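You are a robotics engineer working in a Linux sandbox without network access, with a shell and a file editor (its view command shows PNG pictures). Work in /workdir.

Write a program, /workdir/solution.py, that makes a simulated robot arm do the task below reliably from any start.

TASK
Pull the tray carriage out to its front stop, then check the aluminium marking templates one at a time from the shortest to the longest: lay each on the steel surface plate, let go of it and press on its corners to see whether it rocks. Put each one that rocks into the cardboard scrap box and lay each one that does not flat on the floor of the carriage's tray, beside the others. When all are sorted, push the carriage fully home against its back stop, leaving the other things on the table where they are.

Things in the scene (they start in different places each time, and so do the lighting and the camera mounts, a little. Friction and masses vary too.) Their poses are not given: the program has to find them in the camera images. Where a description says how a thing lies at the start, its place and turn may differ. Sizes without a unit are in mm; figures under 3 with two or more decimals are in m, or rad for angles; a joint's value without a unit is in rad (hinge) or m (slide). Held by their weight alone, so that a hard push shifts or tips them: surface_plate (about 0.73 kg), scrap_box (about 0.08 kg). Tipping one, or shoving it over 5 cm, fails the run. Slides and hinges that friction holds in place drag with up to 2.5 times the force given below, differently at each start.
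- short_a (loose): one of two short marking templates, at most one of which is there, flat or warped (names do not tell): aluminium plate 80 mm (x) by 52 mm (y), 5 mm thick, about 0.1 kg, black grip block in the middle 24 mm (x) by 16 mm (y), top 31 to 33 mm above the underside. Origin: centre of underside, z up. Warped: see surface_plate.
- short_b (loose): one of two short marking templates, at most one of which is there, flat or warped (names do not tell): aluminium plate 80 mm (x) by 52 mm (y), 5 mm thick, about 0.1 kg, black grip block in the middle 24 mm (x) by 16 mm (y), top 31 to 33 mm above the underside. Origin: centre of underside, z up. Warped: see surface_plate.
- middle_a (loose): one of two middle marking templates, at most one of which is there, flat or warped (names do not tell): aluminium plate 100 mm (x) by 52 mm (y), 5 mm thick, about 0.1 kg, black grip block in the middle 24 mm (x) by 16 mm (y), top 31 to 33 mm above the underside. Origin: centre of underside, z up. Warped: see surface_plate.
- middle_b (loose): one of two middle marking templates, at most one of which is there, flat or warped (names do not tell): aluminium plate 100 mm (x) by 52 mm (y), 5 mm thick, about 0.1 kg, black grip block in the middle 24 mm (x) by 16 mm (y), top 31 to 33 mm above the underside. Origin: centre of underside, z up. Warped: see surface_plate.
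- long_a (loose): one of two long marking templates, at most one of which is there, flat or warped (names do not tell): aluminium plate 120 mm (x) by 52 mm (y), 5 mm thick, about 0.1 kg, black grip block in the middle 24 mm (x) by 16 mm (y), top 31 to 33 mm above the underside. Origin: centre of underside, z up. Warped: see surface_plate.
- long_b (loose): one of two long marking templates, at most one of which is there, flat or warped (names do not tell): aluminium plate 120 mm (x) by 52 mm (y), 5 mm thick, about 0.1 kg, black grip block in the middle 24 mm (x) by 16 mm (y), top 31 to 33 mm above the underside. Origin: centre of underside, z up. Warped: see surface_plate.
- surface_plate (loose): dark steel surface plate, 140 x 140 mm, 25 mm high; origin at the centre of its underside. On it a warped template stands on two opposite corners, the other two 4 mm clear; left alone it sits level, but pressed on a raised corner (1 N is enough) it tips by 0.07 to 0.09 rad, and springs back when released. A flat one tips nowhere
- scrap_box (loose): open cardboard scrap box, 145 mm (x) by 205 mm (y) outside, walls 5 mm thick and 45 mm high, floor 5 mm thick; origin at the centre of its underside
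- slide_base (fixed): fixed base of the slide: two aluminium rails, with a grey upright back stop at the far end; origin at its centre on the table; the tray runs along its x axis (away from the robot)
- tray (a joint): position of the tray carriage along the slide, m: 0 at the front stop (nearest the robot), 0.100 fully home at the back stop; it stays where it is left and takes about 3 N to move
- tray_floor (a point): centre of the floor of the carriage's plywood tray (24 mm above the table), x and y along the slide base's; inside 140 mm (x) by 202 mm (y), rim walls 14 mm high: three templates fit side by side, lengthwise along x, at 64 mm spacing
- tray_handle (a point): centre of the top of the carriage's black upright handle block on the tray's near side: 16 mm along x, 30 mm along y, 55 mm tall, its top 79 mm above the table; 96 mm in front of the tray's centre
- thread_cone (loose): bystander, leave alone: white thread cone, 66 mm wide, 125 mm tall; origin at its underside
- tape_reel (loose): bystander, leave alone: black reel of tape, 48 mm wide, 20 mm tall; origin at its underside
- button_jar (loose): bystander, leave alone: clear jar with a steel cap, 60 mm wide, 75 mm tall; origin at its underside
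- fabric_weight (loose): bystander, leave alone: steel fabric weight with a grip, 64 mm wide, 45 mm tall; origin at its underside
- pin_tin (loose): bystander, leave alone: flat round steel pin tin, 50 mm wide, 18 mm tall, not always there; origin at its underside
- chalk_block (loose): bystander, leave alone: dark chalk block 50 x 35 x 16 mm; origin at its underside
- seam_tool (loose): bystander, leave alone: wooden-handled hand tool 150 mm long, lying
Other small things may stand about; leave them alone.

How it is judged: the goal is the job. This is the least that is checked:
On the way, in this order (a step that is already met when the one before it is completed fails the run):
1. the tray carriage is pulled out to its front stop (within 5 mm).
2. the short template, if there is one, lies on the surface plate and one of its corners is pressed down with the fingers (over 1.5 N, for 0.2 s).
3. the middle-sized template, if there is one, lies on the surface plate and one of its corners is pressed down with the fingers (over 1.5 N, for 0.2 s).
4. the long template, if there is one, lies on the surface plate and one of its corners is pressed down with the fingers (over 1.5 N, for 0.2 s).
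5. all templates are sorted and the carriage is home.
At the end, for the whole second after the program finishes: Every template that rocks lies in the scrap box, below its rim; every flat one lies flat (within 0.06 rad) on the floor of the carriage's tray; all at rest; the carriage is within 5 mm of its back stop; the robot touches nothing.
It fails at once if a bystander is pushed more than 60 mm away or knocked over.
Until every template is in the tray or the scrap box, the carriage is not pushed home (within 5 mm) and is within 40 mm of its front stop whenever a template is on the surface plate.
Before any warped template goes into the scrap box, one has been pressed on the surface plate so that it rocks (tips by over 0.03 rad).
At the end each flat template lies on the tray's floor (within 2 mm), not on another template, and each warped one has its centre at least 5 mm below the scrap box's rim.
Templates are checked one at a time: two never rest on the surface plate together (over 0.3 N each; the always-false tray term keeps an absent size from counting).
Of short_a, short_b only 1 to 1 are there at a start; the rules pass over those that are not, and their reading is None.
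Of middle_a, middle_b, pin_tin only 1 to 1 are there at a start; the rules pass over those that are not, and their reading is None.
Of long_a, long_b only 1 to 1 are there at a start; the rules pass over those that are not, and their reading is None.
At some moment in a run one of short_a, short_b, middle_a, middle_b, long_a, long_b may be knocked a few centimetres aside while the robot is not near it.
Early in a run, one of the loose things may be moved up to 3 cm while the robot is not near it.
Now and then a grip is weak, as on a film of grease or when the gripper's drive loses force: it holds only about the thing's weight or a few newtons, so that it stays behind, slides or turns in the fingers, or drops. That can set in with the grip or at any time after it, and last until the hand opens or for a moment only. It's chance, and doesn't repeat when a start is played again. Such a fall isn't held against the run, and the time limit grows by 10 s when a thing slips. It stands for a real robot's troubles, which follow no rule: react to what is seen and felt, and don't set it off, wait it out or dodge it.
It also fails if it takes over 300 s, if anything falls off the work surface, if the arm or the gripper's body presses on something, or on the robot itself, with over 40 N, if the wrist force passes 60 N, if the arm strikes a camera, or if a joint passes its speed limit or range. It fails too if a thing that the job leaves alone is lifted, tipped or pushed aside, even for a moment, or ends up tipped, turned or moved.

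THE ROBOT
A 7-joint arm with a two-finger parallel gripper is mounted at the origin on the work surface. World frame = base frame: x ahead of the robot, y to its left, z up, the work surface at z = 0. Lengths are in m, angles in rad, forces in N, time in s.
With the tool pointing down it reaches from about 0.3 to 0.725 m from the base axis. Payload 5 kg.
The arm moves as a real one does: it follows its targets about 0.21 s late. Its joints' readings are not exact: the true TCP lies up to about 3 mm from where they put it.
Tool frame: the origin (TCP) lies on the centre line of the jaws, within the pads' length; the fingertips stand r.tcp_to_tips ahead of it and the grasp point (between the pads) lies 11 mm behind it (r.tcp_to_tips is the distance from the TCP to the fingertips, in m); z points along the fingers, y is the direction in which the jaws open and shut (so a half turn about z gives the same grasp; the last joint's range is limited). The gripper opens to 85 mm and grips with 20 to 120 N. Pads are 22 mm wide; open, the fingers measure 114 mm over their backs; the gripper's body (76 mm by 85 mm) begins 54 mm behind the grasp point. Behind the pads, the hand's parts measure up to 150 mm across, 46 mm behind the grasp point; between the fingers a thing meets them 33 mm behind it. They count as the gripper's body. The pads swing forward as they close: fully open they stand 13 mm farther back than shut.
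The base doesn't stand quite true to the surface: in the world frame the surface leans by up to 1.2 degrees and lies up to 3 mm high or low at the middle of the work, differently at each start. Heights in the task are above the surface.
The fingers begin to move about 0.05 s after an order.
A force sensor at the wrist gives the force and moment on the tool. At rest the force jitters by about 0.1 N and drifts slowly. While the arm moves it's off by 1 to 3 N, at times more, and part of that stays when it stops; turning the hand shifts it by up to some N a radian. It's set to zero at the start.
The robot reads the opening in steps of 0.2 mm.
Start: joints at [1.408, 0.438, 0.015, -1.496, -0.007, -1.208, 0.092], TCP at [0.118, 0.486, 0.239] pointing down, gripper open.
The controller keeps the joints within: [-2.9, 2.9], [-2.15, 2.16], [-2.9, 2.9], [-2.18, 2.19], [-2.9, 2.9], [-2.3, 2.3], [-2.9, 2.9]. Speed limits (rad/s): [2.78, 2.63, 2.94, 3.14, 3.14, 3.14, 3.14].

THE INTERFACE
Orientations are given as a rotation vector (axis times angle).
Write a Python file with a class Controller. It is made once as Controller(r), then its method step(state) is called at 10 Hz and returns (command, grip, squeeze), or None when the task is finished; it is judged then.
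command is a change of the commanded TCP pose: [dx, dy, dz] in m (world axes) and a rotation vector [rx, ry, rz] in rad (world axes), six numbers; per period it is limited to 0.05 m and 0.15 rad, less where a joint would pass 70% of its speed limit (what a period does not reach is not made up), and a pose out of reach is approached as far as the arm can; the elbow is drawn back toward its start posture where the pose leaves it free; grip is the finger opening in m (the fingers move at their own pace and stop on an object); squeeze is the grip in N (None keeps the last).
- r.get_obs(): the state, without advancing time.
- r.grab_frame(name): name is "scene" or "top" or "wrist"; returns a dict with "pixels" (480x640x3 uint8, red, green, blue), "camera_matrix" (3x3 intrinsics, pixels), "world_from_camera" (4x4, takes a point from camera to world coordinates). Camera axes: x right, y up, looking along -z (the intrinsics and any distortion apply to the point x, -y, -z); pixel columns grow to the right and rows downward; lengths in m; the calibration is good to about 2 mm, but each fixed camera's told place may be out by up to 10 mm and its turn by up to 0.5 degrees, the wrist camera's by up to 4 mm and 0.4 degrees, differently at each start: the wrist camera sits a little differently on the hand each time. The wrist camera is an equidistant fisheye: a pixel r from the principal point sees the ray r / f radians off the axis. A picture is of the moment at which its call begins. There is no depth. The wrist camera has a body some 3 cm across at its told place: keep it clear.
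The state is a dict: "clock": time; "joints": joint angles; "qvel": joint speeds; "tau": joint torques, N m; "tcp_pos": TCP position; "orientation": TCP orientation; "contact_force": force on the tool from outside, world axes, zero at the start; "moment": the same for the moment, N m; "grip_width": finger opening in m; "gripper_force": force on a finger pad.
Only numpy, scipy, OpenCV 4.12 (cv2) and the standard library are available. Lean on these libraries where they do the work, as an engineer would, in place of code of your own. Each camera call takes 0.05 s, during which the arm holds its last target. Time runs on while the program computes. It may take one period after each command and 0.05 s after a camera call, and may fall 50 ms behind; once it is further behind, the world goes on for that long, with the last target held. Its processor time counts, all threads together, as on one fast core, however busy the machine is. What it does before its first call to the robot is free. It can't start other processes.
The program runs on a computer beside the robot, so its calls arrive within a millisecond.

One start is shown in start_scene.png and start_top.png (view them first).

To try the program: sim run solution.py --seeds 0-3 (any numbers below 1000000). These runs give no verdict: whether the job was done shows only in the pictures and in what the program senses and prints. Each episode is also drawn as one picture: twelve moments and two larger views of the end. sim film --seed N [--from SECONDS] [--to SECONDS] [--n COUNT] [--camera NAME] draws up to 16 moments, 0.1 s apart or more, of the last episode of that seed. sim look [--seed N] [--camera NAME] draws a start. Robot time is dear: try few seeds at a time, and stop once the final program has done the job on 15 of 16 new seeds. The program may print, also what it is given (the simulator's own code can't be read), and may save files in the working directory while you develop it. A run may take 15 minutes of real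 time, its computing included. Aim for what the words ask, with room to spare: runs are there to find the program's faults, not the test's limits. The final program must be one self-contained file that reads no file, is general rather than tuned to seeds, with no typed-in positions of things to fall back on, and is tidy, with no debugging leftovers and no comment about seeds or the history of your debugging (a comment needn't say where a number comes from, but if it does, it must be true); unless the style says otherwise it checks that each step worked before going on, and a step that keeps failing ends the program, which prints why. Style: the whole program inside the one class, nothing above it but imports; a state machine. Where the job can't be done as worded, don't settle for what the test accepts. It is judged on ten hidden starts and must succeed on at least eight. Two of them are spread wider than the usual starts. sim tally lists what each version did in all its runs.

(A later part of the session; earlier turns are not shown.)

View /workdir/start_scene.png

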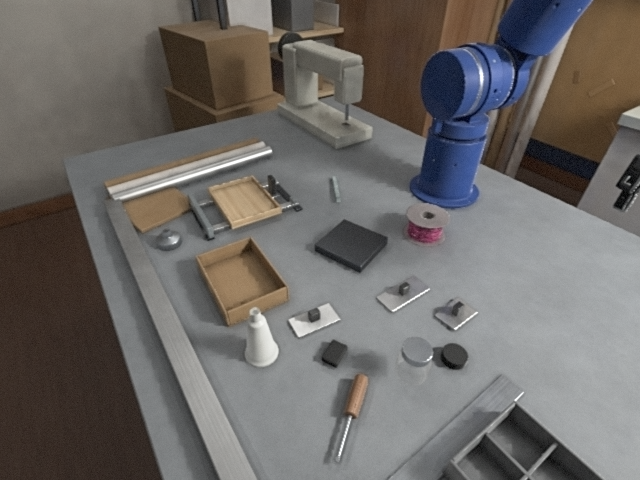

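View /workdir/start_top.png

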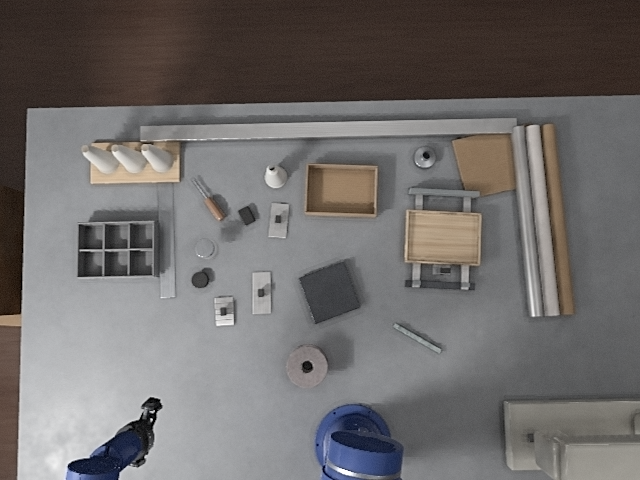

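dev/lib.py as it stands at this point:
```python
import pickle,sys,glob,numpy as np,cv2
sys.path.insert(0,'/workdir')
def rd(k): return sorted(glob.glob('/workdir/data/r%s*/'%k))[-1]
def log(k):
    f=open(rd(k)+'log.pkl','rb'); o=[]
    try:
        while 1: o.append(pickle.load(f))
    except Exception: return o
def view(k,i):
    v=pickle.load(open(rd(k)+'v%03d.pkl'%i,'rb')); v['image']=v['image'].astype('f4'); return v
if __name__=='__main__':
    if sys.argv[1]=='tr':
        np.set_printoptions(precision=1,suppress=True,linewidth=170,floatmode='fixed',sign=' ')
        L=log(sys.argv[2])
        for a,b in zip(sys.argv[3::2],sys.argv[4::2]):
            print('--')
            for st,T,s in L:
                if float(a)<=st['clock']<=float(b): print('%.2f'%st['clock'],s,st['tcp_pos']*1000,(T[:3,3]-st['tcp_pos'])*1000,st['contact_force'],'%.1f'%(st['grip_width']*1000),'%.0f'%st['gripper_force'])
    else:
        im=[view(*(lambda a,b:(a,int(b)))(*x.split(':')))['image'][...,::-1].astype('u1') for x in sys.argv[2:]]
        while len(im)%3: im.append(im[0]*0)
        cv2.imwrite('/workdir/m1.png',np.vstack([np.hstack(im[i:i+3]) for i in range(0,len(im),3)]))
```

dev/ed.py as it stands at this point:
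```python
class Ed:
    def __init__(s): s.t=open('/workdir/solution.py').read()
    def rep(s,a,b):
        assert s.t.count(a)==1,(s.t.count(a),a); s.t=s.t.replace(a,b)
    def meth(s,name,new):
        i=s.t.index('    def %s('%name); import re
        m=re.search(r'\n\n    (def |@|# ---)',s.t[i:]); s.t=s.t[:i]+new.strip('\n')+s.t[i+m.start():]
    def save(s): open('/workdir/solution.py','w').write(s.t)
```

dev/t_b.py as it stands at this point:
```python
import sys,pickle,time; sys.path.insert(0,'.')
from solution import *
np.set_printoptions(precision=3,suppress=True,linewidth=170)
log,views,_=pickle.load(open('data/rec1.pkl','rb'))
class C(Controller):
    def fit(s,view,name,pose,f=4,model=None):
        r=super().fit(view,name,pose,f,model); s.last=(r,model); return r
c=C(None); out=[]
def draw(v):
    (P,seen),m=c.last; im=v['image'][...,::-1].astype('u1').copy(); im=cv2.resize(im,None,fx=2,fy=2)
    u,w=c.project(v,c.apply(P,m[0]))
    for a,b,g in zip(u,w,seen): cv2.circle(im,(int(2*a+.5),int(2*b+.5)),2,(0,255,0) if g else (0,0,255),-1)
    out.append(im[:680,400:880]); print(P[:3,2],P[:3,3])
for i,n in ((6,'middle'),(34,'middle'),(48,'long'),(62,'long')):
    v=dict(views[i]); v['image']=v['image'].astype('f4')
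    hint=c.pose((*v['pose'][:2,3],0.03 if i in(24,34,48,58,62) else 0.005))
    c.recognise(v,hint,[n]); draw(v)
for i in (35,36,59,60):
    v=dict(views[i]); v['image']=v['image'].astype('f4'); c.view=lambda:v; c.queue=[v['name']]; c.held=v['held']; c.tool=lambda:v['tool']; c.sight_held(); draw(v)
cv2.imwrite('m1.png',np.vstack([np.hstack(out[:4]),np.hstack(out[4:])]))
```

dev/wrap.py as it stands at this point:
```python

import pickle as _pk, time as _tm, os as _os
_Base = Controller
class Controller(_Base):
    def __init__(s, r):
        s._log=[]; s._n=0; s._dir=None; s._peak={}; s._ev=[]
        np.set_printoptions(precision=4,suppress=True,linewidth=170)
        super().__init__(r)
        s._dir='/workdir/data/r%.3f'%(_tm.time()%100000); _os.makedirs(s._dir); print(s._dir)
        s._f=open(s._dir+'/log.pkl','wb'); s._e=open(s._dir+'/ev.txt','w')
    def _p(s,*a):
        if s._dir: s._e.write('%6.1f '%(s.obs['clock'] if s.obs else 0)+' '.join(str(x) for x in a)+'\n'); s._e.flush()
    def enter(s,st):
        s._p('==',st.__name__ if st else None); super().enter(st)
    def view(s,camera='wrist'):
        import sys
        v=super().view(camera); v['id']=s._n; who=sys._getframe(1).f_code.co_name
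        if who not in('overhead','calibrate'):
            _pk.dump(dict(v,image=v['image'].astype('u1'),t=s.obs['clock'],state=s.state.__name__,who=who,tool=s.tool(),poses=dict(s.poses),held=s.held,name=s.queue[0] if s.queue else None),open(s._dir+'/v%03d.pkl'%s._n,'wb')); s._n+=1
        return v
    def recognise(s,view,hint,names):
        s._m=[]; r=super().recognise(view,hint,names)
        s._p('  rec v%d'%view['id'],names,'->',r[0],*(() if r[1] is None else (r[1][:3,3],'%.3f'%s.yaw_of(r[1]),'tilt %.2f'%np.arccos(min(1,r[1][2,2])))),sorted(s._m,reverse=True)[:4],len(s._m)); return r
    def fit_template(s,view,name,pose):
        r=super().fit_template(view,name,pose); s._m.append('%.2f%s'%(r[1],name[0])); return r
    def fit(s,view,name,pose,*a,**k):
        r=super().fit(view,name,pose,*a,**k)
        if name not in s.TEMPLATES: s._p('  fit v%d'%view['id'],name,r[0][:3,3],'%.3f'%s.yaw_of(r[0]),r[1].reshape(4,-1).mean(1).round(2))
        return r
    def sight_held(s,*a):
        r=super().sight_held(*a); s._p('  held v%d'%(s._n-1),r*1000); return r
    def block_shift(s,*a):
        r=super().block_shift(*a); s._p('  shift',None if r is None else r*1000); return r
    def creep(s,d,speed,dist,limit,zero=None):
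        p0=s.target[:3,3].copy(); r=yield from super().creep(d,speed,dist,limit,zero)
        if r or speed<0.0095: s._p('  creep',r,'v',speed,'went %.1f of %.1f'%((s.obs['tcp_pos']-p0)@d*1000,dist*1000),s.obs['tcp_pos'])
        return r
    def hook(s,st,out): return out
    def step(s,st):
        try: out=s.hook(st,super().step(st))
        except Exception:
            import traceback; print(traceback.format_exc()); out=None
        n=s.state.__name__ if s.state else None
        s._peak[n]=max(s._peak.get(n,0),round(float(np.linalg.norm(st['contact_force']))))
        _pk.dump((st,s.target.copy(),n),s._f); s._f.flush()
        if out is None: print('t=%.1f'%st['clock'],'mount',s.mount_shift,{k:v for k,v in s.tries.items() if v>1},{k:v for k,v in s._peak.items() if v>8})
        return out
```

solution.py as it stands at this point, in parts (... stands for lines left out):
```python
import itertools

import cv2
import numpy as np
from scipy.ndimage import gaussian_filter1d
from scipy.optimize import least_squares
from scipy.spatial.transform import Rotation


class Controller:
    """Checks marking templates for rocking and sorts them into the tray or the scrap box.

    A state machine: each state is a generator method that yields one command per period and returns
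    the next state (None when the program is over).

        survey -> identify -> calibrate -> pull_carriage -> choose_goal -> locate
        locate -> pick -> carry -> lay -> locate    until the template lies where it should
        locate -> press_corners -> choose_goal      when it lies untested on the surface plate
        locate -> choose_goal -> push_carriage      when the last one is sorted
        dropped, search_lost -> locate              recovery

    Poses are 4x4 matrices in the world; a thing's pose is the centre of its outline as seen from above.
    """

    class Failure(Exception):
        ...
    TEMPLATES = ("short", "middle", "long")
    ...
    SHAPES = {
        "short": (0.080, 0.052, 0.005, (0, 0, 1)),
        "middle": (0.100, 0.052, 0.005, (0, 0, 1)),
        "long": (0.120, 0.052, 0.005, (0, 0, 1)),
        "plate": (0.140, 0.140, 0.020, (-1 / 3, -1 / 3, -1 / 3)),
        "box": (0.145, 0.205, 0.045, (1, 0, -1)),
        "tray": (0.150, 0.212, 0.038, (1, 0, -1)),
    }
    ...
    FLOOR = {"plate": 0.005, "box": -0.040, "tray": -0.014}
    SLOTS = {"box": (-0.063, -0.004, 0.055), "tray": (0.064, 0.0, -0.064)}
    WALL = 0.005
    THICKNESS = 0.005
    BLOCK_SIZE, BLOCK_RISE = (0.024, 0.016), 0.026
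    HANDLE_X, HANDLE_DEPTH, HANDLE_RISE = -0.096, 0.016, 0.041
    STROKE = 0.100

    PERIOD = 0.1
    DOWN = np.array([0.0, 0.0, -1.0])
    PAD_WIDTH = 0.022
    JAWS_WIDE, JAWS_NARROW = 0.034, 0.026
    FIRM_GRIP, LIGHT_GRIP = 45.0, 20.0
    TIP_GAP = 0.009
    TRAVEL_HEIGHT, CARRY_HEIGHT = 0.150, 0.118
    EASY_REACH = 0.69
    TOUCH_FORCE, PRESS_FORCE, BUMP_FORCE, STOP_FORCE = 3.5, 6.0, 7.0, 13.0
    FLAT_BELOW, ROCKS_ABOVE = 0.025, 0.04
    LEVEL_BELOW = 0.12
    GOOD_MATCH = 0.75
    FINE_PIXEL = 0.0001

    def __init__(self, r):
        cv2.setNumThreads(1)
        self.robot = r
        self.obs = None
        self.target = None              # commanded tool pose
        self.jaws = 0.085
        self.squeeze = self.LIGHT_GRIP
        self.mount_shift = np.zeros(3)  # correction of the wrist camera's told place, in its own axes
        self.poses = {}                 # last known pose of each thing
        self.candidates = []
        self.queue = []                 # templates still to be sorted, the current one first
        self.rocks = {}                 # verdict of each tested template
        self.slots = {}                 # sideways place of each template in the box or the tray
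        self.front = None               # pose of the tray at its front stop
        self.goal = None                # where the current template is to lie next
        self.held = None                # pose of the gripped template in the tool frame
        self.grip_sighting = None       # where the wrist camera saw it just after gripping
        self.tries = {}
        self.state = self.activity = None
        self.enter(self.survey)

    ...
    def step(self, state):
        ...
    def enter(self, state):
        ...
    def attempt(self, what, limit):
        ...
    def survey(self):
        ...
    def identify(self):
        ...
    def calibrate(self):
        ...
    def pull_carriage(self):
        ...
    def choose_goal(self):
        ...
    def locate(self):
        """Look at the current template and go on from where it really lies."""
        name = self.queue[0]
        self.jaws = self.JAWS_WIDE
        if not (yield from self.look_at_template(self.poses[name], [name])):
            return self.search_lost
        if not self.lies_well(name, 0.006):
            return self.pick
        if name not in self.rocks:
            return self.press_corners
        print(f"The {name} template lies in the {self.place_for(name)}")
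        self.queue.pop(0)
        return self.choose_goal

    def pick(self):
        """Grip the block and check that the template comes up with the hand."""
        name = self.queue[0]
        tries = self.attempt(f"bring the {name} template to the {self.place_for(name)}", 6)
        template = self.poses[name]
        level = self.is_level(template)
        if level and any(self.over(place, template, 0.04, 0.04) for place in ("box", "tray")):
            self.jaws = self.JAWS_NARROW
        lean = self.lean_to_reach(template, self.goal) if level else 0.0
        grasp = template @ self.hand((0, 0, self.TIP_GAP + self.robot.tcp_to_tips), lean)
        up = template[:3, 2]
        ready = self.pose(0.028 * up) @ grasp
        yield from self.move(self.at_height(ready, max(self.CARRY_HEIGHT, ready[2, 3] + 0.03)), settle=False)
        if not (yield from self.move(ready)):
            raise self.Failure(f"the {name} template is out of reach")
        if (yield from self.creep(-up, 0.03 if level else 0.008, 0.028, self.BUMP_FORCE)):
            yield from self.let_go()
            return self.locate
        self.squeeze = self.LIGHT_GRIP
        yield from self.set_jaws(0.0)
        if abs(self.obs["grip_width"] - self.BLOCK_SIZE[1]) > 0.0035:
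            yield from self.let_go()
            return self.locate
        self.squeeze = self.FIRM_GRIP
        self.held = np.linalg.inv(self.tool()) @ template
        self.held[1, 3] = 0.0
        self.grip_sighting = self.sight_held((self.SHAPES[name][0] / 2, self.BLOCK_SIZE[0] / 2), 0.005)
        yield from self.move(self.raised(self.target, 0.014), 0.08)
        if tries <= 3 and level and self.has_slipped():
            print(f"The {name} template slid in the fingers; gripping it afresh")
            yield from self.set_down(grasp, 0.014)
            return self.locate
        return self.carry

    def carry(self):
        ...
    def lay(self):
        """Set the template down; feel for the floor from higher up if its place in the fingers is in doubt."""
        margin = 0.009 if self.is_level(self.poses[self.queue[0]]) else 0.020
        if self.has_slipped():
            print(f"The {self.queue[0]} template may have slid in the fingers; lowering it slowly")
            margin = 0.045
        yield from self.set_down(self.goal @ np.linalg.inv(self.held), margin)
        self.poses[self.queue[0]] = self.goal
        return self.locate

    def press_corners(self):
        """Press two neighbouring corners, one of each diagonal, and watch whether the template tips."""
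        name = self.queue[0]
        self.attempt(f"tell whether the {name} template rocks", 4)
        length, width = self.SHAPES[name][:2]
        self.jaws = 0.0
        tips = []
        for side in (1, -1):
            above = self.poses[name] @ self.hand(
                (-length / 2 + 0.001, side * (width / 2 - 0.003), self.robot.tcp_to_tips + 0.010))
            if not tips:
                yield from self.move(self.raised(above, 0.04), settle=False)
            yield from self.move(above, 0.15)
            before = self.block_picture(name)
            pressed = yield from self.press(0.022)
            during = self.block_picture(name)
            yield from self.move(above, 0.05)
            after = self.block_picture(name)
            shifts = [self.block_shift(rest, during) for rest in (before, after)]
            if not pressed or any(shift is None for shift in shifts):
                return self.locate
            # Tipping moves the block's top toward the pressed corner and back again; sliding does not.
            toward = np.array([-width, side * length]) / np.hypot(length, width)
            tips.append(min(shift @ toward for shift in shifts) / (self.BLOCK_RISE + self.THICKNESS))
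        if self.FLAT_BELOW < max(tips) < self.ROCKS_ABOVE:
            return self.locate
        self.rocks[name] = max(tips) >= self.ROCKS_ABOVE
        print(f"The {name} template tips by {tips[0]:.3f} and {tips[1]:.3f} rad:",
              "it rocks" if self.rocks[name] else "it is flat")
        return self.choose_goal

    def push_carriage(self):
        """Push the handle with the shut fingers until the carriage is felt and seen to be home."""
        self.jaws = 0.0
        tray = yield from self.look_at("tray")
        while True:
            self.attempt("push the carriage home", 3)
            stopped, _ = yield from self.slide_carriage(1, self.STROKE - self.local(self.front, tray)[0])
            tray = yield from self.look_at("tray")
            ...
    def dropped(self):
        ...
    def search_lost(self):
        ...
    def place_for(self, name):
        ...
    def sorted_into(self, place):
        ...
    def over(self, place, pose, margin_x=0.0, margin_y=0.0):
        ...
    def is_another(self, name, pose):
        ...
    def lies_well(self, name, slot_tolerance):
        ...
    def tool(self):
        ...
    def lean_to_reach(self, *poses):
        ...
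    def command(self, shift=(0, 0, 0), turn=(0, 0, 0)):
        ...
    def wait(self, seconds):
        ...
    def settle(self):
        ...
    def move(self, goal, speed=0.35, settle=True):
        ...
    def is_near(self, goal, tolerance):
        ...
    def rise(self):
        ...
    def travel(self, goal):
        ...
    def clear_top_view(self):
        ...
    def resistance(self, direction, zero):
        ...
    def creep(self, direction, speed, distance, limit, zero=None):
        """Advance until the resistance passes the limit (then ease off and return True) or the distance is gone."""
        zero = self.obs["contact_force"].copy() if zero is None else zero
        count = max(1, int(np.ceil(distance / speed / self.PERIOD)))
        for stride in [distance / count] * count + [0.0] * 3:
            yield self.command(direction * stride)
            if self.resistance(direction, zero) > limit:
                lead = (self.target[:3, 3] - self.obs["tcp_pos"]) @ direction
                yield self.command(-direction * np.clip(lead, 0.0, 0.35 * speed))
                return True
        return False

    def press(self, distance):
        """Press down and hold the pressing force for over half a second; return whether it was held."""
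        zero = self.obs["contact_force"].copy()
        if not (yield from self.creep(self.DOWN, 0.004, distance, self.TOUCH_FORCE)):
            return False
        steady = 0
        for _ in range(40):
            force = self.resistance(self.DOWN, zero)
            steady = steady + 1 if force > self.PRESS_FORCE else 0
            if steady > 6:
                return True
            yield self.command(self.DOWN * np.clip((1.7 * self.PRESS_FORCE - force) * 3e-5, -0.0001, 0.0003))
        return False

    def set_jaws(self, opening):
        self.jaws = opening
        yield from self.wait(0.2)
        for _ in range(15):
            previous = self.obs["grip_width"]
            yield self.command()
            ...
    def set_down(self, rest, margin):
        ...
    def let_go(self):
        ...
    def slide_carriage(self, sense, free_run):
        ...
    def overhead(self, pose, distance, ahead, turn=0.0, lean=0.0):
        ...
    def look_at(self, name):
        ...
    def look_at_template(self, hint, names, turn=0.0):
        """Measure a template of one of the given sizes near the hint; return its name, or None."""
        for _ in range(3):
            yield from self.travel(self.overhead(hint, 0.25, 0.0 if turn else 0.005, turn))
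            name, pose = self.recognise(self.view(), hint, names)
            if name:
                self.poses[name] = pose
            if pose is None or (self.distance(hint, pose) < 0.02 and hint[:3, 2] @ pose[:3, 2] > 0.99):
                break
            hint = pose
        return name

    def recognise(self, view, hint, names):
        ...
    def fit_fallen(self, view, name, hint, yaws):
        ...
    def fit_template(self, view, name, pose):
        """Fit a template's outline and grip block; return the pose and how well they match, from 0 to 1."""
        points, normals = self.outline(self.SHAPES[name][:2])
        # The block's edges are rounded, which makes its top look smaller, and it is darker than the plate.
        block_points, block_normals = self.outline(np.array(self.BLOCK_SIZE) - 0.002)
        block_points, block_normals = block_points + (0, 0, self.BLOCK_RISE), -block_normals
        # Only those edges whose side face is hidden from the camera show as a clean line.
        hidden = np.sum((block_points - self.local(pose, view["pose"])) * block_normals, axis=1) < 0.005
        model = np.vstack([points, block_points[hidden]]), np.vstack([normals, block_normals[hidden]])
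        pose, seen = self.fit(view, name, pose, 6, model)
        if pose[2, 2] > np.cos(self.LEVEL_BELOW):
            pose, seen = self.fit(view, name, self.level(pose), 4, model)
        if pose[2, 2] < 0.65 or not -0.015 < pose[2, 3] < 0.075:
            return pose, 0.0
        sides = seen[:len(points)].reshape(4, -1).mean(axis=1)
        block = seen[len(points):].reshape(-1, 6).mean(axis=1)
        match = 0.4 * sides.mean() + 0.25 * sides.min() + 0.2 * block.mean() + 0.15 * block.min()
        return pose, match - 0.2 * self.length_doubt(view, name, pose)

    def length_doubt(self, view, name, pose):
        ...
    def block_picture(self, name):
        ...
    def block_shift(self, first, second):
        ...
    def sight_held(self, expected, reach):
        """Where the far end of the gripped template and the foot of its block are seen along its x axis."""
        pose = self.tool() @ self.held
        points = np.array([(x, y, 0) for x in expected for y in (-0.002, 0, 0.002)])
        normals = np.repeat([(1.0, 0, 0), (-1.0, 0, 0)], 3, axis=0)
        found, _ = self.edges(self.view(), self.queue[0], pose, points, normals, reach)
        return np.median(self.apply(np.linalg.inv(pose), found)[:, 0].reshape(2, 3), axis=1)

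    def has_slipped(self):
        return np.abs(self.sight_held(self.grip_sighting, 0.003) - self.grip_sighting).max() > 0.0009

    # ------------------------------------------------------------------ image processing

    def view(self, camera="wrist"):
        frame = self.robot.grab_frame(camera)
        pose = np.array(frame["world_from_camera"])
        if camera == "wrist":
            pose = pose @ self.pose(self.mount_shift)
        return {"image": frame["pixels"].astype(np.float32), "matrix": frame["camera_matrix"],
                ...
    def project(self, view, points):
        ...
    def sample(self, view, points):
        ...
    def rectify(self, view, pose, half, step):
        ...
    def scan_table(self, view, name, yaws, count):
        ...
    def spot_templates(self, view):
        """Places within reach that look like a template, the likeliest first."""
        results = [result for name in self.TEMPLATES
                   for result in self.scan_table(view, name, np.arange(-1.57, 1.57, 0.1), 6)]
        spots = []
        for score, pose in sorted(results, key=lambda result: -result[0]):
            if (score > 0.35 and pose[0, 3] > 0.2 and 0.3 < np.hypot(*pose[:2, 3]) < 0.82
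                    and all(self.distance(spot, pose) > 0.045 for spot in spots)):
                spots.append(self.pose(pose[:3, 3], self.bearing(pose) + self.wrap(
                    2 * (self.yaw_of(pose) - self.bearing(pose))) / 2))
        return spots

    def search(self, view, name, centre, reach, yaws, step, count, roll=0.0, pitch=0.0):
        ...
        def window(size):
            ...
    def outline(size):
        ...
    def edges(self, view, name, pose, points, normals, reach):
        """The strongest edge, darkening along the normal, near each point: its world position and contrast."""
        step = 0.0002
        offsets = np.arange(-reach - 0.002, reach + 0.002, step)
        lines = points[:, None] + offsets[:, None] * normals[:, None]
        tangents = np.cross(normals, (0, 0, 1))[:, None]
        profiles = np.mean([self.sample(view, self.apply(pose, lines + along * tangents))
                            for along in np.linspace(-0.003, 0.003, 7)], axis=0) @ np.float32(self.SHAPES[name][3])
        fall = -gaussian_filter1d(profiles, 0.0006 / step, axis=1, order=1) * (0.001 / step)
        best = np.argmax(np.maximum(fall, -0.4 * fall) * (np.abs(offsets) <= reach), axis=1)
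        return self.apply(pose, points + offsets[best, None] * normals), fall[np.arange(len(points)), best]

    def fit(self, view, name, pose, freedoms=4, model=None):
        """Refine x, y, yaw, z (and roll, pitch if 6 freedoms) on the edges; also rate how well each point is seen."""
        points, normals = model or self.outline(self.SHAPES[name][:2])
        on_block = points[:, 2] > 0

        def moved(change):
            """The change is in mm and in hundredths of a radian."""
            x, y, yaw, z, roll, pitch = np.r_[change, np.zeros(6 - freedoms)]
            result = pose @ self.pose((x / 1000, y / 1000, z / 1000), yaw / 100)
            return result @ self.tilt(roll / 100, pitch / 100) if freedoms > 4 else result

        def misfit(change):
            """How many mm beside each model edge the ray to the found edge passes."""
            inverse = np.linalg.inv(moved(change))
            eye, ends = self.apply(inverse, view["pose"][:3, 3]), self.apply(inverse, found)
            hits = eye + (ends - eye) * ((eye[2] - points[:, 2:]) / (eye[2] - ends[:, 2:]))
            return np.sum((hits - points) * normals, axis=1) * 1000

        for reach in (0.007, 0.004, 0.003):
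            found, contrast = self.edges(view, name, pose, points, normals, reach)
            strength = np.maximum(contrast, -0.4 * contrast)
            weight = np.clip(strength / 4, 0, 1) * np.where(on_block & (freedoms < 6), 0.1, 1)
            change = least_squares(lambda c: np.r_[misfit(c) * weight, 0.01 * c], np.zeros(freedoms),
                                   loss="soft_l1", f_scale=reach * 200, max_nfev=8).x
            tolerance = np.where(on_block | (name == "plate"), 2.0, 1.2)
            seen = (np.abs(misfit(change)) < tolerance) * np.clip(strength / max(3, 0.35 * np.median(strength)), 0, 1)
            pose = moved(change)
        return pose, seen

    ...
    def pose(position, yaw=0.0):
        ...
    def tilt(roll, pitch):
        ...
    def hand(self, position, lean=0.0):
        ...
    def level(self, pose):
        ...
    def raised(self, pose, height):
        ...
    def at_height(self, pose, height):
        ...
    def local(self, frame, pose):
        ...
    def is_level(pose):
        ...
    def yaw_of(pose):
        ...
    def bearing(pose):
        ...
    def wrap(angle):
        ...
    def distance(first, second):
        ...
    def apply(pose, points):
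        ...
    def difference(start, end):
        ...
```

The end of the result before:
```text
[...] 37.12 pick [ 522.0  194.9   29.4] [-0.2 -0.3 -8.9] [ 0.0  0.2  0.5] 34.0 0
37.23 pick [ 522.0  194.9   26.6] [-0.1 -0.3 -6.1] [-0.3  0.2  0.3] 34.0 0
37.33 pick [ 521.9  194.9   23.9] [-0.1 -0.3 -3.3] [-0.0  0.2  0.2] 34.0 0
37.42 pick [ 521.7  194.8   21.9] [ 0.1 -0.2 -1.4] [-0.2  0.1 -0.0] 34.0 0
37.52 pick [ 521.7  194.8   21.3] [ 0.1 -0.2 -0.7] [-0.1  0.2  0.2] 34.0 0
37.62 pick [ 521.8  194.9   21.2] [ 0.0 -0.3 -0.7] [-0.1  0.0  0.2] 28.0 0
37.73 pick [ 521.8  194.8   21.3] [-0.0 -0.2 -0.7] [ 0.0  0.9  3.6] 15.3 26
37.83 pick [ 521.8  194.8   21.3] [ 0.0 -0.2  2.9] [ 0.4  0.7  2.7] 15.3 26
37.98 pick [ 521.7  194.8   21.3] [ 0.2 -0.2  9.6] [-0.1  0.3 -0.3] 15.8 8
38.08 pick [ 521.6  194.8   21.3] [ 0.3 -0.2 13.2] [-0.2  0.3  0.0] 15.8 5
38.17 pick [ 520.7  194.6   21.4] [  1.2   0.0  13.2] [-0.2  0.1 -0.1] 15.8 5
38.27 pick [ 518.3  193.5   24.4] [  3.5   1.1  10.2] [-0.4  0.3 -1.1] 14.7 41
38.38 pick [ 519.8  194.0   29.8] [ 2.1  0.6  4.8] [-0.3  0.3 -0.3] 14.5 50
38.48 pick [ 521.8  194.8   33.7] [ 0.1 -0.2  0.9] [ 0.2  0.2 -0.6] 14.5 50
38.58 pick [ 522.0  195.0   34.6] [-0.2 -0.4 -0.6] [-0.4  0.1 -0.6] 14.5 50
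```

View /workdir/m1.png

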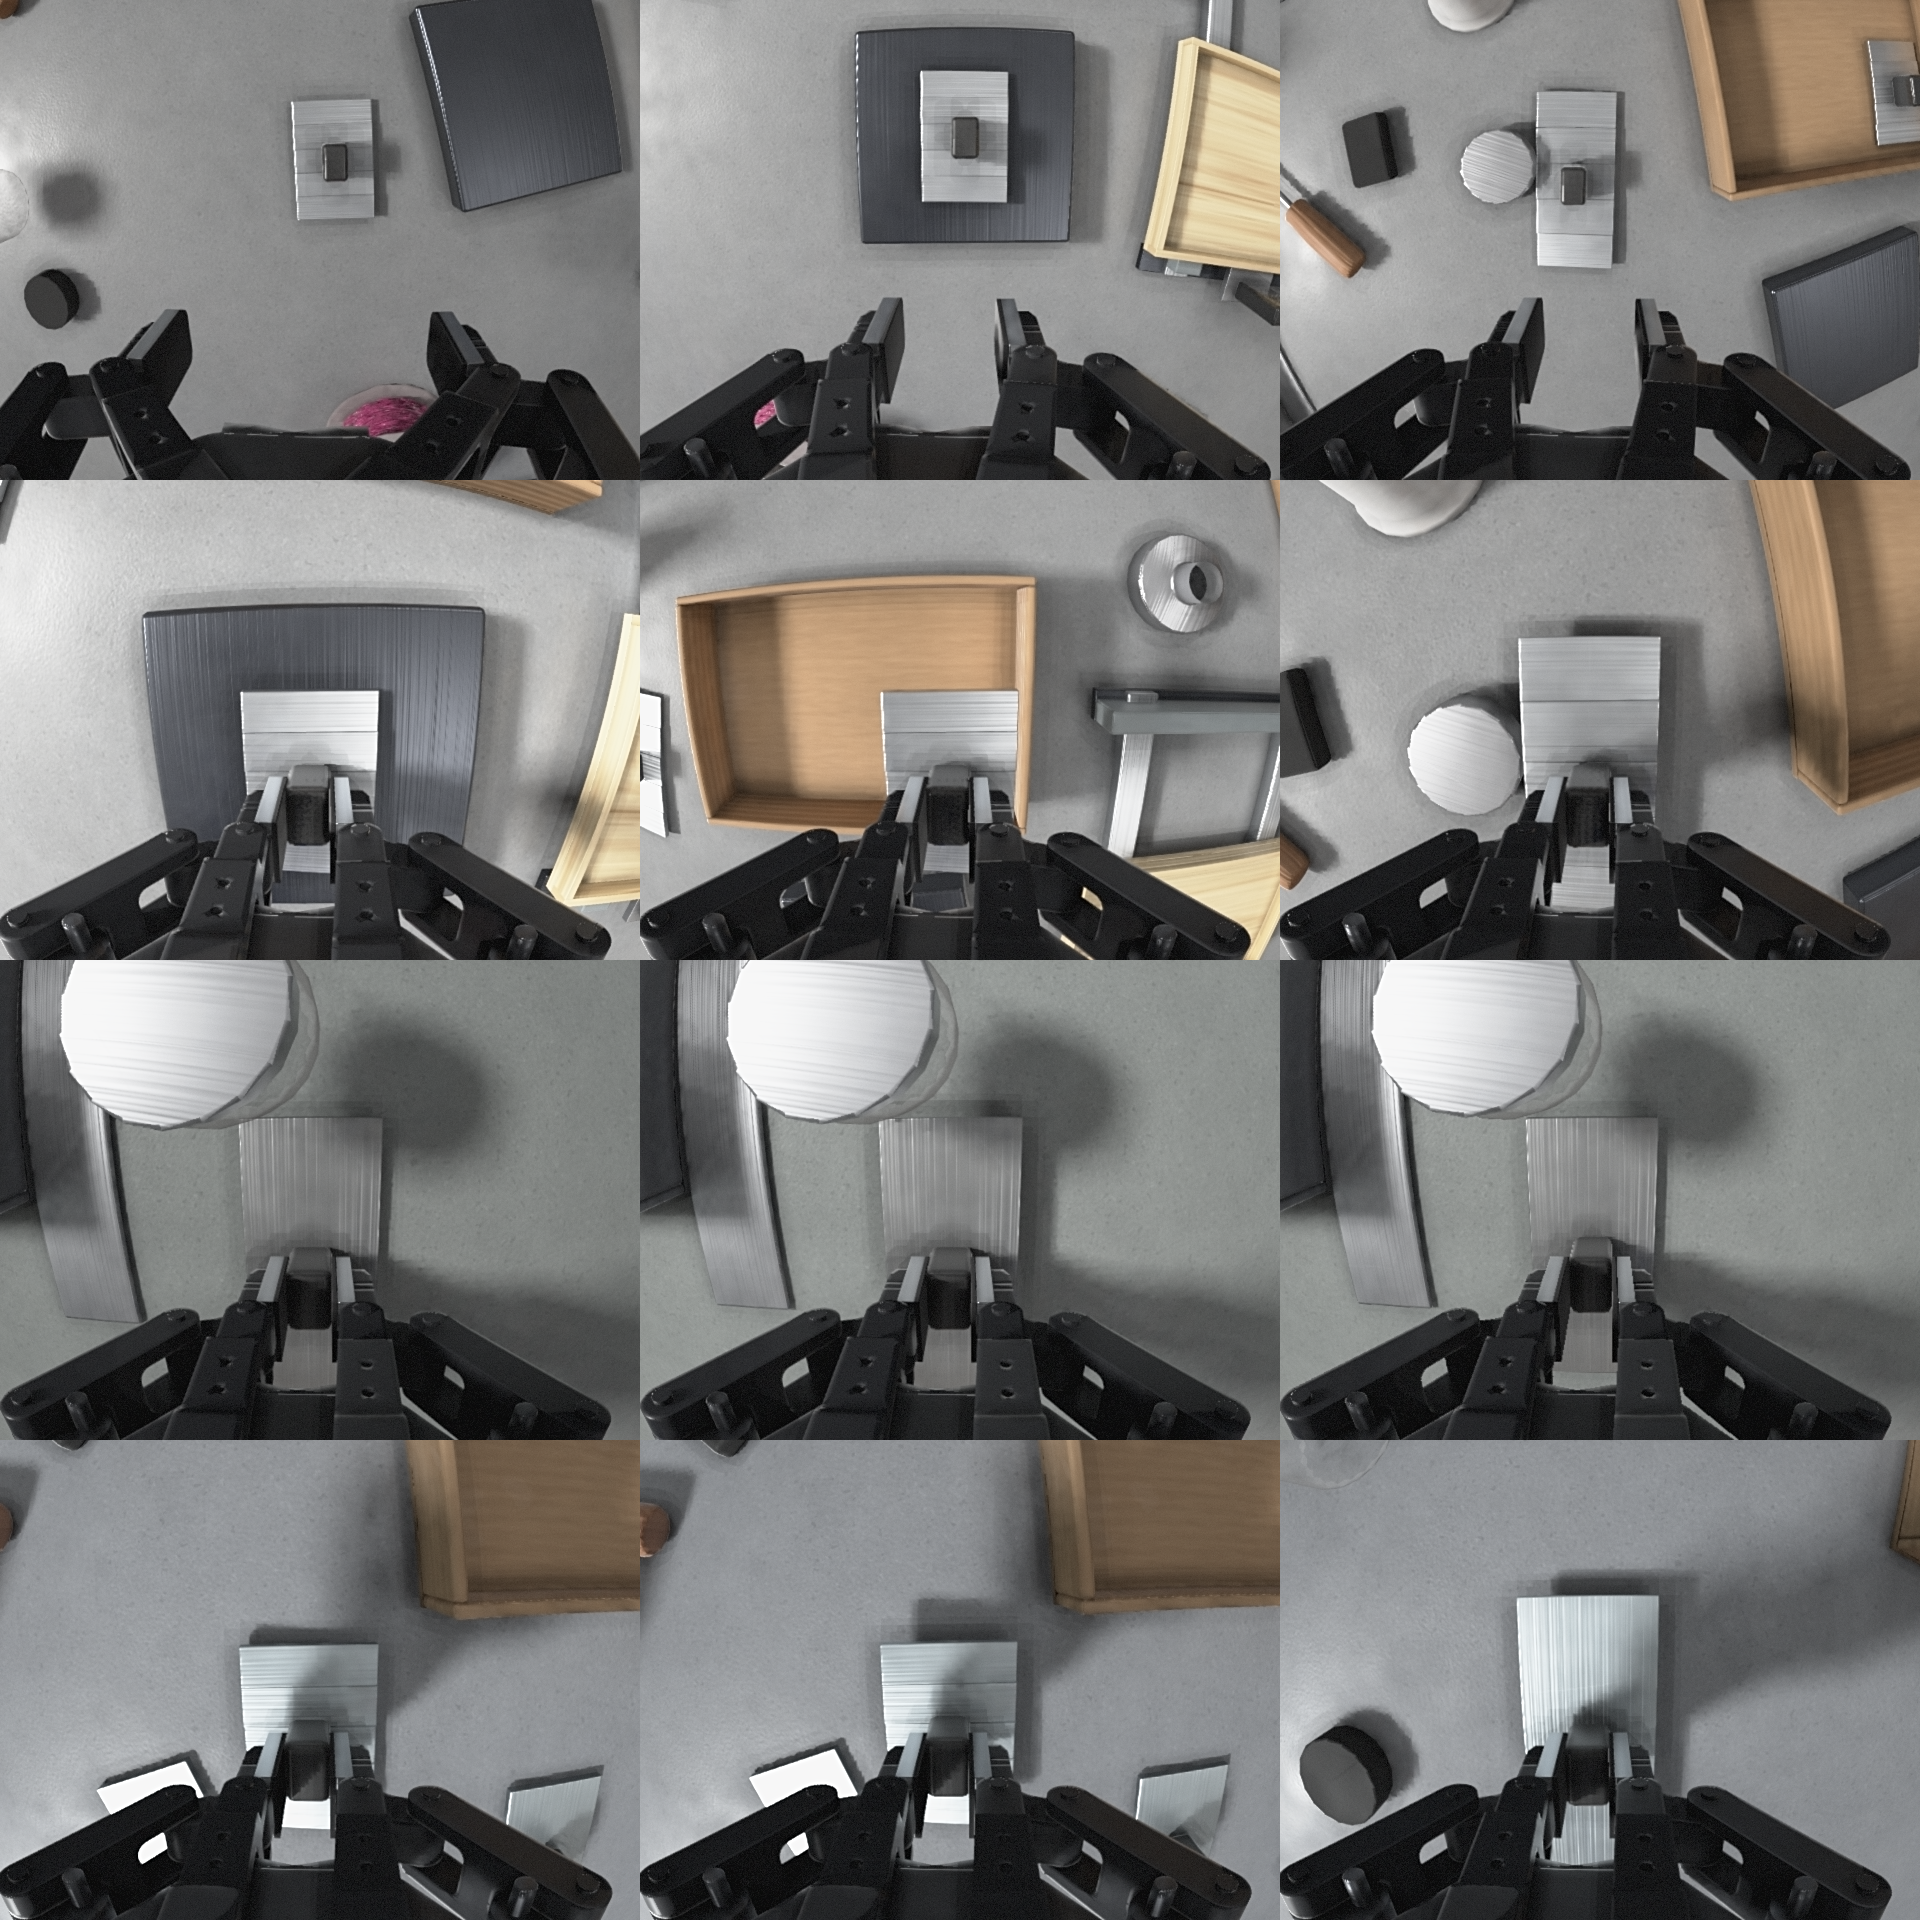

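```bash
cd /workdir; cat > dev/t_b.py <<'E'
import sys; sys.path.insert(0,'dev')
from lib import *
from solution import *
np.set_printoptions(precision=2,suppress=True,linewidth=170)
class C(Controller):
    def fit(s,view,name,pose,f=4,model=None):
        r=super().fit(view,name,pose,f,model); s.last=(r,model); return r
c=C(None); out=[]
for k,i,n,p in (('20825.058',2,'short',(.4579,.1348,.0055,-.129)),('20825.058',17,'short',(.4911,-.0061,.03,.074)),('20825.058',31,'long',(.6584,.1862,.0062,-.267)),('20825.058',49,'long',(.6969,-.013,.0083,-.059))):
    v=view(k,i); P,m=c.fit_template(v,n,c.pose(p[:3],p[3])); print(m,c.length_doubt(v,n,P),c.last[0][1].reshape(-1,6).mean(1))
    im=np.ascontiguousarray(c.rectify(v,c.raised(P,.026),.025,.0001)[...,::-1]).astype('u1'); cv2.rectangle(im,(140,180),(360,320),(0,255,0)); out.append(im)
cv2.imwrite('m1.png',np.hstack(out))
for k in ('20825.058','20825.146','20825.141'):
    ref=None;P=[]
    for f in sorted(glob.glob(rd(k)+'v*.pkl')):
        v=view(k,int(f[-7:-4]))
        if v['who']!='sight_held': ref=None; continue
        im=c.rectify(v,v['tool']@v['held']@c.pose((0,0,.026)),.03,.0002).mean(2)
        if ref is None: ref=im; continue
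        r=[]
        for a,b in ((-20,22),(-20,0)):
            patch=ref[150-20:150+21,150+a*5:150+b*5+1]
            res=cv2.matchTemplate(im[150-20:150+21],patch,cv2.TM_CCOEFF_NORMED)[0]
            r.append('%5.1f %.2f'%((res.argmax()-150-a*5)*.2,res.max()))
        print(k,v['id'],r)
E
python3 dev/t_b.py
```

View /workdir/m1.png

```text
0.7833333 0.0 [1. 1. 1. 1. 1. 0. 1.]
0.79999995 0.0 [1. 1. 1. 1. 1. 1. 0. 1.]
0.775 0.0 [1.   1.   0.83 1.   1.   0.33]
0.8333333 0.0 [1.   1.   1.   1.   1.   1.   0.17 1.  ]
20825.058 15 ['  0.0 1.00', '  0.0 1.00']
20825.058 16 [' -0.4 0.98', ' -0.4 0.99']
20825.058 27 ['  0.0 1.00', '  0.0 1.00']
20825.058 28 ['  0.2 0.98', '  0.2 0.99']
20825.058 34 ['  0.0 1.00', '  0.0 1.00']
20825.058 35 [' -0.2 0.95', ' -0.2 0.98']
20825.058 47 ['  0.0 1.00', '  0.0 1.00']
20825.058 48 ['  0.2 0.98', '  0.4 0.99']
20825.146 11 ['  0.0 1.00', '  0.0 1.00']
20825.146 12 ['  0.0 0.99', '  0.0 1.00']
20825.146 23 ['  0.0 1.00', '  0.0 1.00']
20825.146 24 ['  0.2 0.97', '  0.0 1.00']
20825.146 29 ['  0.0 1.00', '  0.0 1.00']
20825.146 30 [' -0.2 0.97', '  0.0 0.99']
20825.146 41 ['  0.0 1.00', '  0.0 1.00']
20825.146 42 ['  0.4 0.95', '  0.0 0.99']
20825.146 48 ['  0.0 1.00', '  0.0 1.00']
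20825.146 51 ['  6.8 0.96', '  7.0 0.99']
20825.146 54 ['  0.0 0.99', '  0.0 1.00']
20825.146 57 ['  0.0 0.97', '  0.0 0.99']
20825.146 69 ['  0.0 1.00', '  0.0 1.00']
20825.146 70 ['  0.2 0.96', '  0.0 1.00']
20825.141 11 ['  1.8 1.00', '  1.8 1.00']
20825.141 14 ['  0.0 1.00', '  0.0 1.00']
20825.141 15 ['  0.0 1.00', '  0.0 1.00']
20825.141 26 ['  0.0 1.00', '  0.0 1.00']
20825.141 27 [' -0.2 0.97', '  0.0 0.99']
20825.141 32 ['  0.0 1.00', '  0.0 1.00']
20825.141 33 ['  0.2 0.98', '  0.0 0.99']
20825.141 44 ['  0.0 1.00', '  0.0 1.00']
20825.141 45 ['  0.0 0.95', '  0.2 0.99']
20825.141 50 ['  0.0 1.00', '  0.0 1.00']
20825.141 51 ['  0.0 0.95', '  0.0 0.98']
20825.141 63 ['  0.0 1.00', '  0.2 1.00']
20825.141 64 ['  0.0 0.95', '  0.2 0.99']
```

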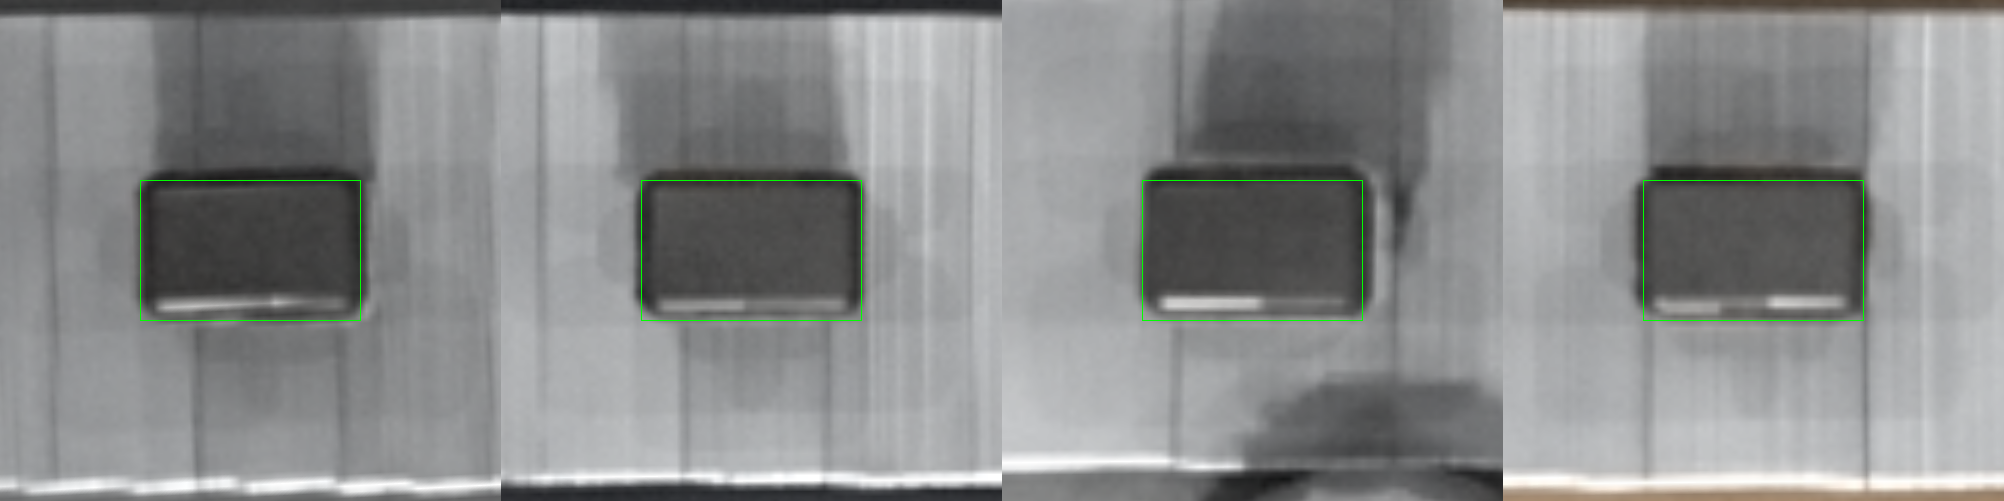

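```bash
cd /workdir; python3 - <<'E'
import sys; sys.path.insert(0,'dev')
from ed import Ed
e=Ed()
e.rep("from scipy.ndimage import gaussian_filter1d","from scipy.ndimage import gaussian_filter1d, grey_opening")
e.rep('''        fall = -gaussian''','''        on_block = points[:, 2] > 0
        profiles[on_block] = grey_opening(profiles, (1, round(self.GLINT_WIDTH / step)))[on_block]
        fall = -gaussian''')
e.rep("    FINE_PIXEL = 0.0001\n","    FINE_PIXEL = 0.0002\n    GLINT_WIDTH = 0.0026    # bright lines thinner than this are highlights on the block's rounded edges\n")
e.rep("np.array(self.BLOCK_SIZE) - 0.002)","np.array(self.BLOCK_SIZE) - 0.001)")
e.meth('block_picture','''
    def block_picture(self, template):
        """The grip block's top and its surroundings, rectified as if the template had the given pose."""
        picture = self.rectify(self.view(), template @ self.pose((0, 0, self.BLOCK_RISE)), 0.026, self.FINE_PIXEL)
        return grey_opening(picture.mean(axis=2), round(self.GLINT_WIDTH / self.FINE_PIXEL))
''')
e.meth('block_shift','''
    def block_shift(self, first, second, size):
        """How far the middle patch of one block picture has moved in another, or None if it is not found."""
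        border_x, border_y = np.round((len(first) - np.array(size) / self.FINE_PIXEL) / 2).astype(int)
        patch = first[border_y:-border_y, border_x:-border_x]
        if size[1] < self.BLOCK_SIZE[1]:
            # A strip narrower than the block can only show a shift along x.
            second, border_y = second[border_y:-border_y], 0
        _, likeness, _, place = cv2.minMaxLoc(cv2.matchTemplate(second, patch, cv2.TM_CCOEFF_NORMED))
        return (np.array(place) - (border_x, border_y)) * self.FINE_PIXEL if likeness > 0.6 else None
''')
i=e.t.index('    def sight_held'); j=e.t.index('    def has_slipped'); e.t=e.t[:i]+e.t[j:]
e.meth('has_slipped','''
    def has_slipped(self):
        """Whether the block, seen between the fingers, has moved since it was gripped."""
        shift = self.block_shift(self.grip_picture, self.block_picture(self.tool() @ self.held), (0.040, 0.008))
        return shift is None or abs(shift[0]) > 0.0012
''')
e.rep("self.grip_sighting = self.sight_held((self.SHAPES[name][0] / 2, self.BLOCK_SIZE[0] / 2), 0.005)","self.grip_picture = self.block_picture(self.tool() @ self.held)")
e.rep("self.grip_sighting = None       # where the wrist camera saw it just after gripping","self.grip_picture = None        # its block as seen just after gripping")
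e.meth('press_corners','''
    def press_corners(self):
        """Press two neighbouring corners, one of each diagonal, and watch whether the template tips."""
        name = self.queue[0]
        self.attempt(f"tell whether the {name} template rocks", 4)
        template = self.poses[name]
        length, width = self.SHAPES[name][:2]
        self.jaws = 0.0
        readings = []
        for side in (1, -1):
            above = template @ self.hand(
                (-length / 2 + 0.001, side * (width / 2 - 0.003), self.robot.tcp_to_tips + 0.010))
            if not readings:
                yield from self.move(self.raised(above, 0.04), settle=False)
            yield from self.move(above, 0.15)
            before = self.block_picture(template)
            pressed = yield from self.press(0.022)
            during = self.block_picture(template)
            yield from self.move(above, 0.05)
            after = self.block_picture(template)
            shifts = [self.block_shift(rest, during, np.array(self.BLOCK_SIZE) + 0.004) for rest in (before, after)]
            if not pressed or any(shift is None for shift in shifts):
                return self.locate
            # Tipping moves the block's top toward the pressed corner and back again; sliding does not come back.
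            toward = np.array([-width, side * length]) / np.hypot(length, width)
            readings.append([shift @ toward / (self.BLOCK_RISE + self.THICKNESS) for shift in shifts])
        tip, spring_back = max(readings)
        rocks = tip > self.ROCKS_ABOVE and spring_back > self.FLAT_BELOW
        if not rocks and tip > self.FLAT_BELOW:
            return self.locate
        self.rocks[name] = rocks
        print(f"The {name} template tips by {tip:.3f} rad:", "it rocks" if rocks else "it is flat")
        return self.choose_goal
''')
e.rep("np.clip(lead, 0.0, 0.35 * speed)","np.clip(lead, 0.0, 0.28 * speed)")
e.meth('press','''
    def press(self, distance):
        """Press down and hold the pressing force for half a second; return whether it was held."""
        zero = self.obs["contact_force"].copy()
        if not (yield from self.creep(self.DOWN, 0.004, distance, self.TOUCH_FORCE)):
            return False
        steady = 0
        for _ in range(40):
            force = self.resistance(self.DOWN, zero)
            steady = steady + 1 if force > self.PRESS_FORCE else 0
            if steady > 5:
                return True
            yield self.command(self.DOWN * np.clip((2 * self.PRESS_FORCE - force) * 3e-5, 0.0, 0.0003))
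        return False
''')
e.rep("3.5, 6.0, 7.0, 13.0","3.5, 5.5, 7.0, 13.0")
e.rep("0.150, 0.118","0.150, 0.125")
e.rep("score > 0.35 and pose[0, 3] > 0.2 and 0.3 < np.hypot(*pose[:2, 3]) < 0.82","score > 0.4 and -0.9 < self.bearing(pose) < 1.25 and 0.3 < np.hypot(*pose[:2, 3]) < 0.8")
e.rep('''            if pose is None or (self''','''            if pose is None or (self''')
e.save()
s=open('dev/wrap.py').read()
i=s.index("    def sight_held"); j=s.index("    def block_shift"); s=s[:i]+s[j:]
open('dev/wrap.py','w').write(s)
E
cat > dev/t_all.py <<'E'
import sys; sys.path.insert(0,'dev')
from lib import *
from solution import *
import re
cv2.setNumThreads(1)
np.set_printoptions(precision=1,suppress=True,linewidth=170,legacy='1.25')
c=Controller(None)
for k in sys.argv[1:]:
    T=[];F=[]
    for l in open(rd(k)+'ev.txt'):
        m=re.search(r'rec v(\d+) .*-> (short|middle|long) \[(.*?)\] (\S+) tilt 0.00',l)
        if not m: continue
        v=view(k,int(m[1])); p=np.array(m[3].split(),float); r={}
        for n in c.TEMPLATES:
            f=[c.fit_template(v,n,g) for sc,g in c.search(v,n,p+[.004,.004,.003],.03,float(m[4])+np.arange(-.5,.5,.07),.002,2) if sc>.25]
            r[n]=max([b for a,b in f if c.is_level(a)],default=0)
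        T.append('%.2f'%r.pop(m[2])); F.append('%.2f'%max(r.values()))
    print(k,'true',*T,'\n          false',*F)
    V=[view(k,int(f[-7:-4])) for f in sorted(glob.glob(rd(k)+'v*.pkl'))]
    P=[]
    for v in V:
        if v['state']=='press_corners': c.view=lambda:v; P.append(c.block_picture(v['poses'][v['name']]))
    for i in range(0,len(P),3):
        print('   ',*[c.block_shift(P[i+j],P[i+1],(.028,.02))*1000 for j in (0,2)],'%.2f'%cv2.matchTemplate(P[i+1],P[i][80:-80,60:-60],cv2.TM_CCOEFF_NORMED).max(),end=';')
    print(); ref=None
    for v in V:
        if v['held'] is None: ref=None; continue
        c.view=lambda:v; p=c.block_picture(v['tool']@v['held'])
        if ref is None: ref=p
        else: print('%.1f'%(c.block_shift(ref,p,(.04,.008))[0]*1000),end=' ')
    print()
E
python3 dev/t_all.py 20825.058 20825.146 20825.141
```

```text
20825.058 true 0.93 0.89 1.00 1.00 1.00 1.00 0.93 1.00 1.00 0.90 0.86 0.88 1.00 0.87 0.93 0.97 
          false 0.00 0.28 0.00 0.00 0.00 0.26 0.00 0.29 0.64 0.33 0.21 0.00 0.00 0.00 0.00 0.00
    [-0.6 -0.8] [ 0.8 -0.8] 0.92;    [-1.6 -2.4] [-0.4 -2.2] 0.96;    [-0.4 -1.2] [-0.8 -0.8] 0.97;    [-1.2 -2.4] [ 0.2 -2.2] 0.96;
0.0 -0.2 0.0 0.2 0.0 -0.4 0.0 0.2 
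20825.146 true 1.00 1.00 1.00 1.00 1.00 1.00 1.00 1.00 1.00 1.00 1.00 1.00 1.00 1.00 1.00 1.00 1.00 1.00 1.00 1.00 1.00 1.00 1.00 
          false 0.11 0.00 0.00 0.00 0.00 0.00 0.00 0.00 0.37 0.00 0.00 0.00 0.00 0.00 0.00 0.00 0.00 0.00 0.47 0.36 0.00 0.37 0.30
    [0.2 0. ] [-0.2  0.4] 0.99;    [0. 0.] [ 0.6 -0.4] 1.00;    [-0.4 -1.2] [-0.4 -1. ] 0.96;    [-1.4 -2.4] [-0.2 -2.4] 0.96;    [0.2 0. ] [-0.2  0.4] 0.99;    [-0.2  0. ] [0.6 0.2] 1.00;
0.0 0.0 0.0 0.2 0.0 -0.2 0.0 0.2 0.0 6.0 0.0 0.0 0.0 0.0 
20825.141 true 1.00 1.00 1.00 1.00 1.00 1.00 1.00 1.00 1.00 1.00 1.00 1.00 1.00 1.00 1.00 1.00 1.00 1.00 1.00 1.00 1.00 
          false 0.00 0.00 0.36 0.37 0.36 0.00 0.00 0.34 0.00 0.00 0.00 0.00 0.00 0.26 0.36 0.19 0.21 0.12 0.00 0.27 0.36
    [-0.8 -1. ] [ 0.4 -1. ] 0.98;    [-1.6 -2.4] [-0.6 -2. ] 0.98;    [-0.2  0. ] [0.4 0. ] 0.98;    [-0.2 -0.2] [0.4 0.6] 0.99;    [0. 0.] [-0.4  0.4] 0.98;    [-0.2 -0.2] [0.6 0.6] 1.00;
1.8 0.0 0.0 0.0 -0.2 0.0 0.2 0.0 0.0 0.0 0.0 0.0 0.0
```

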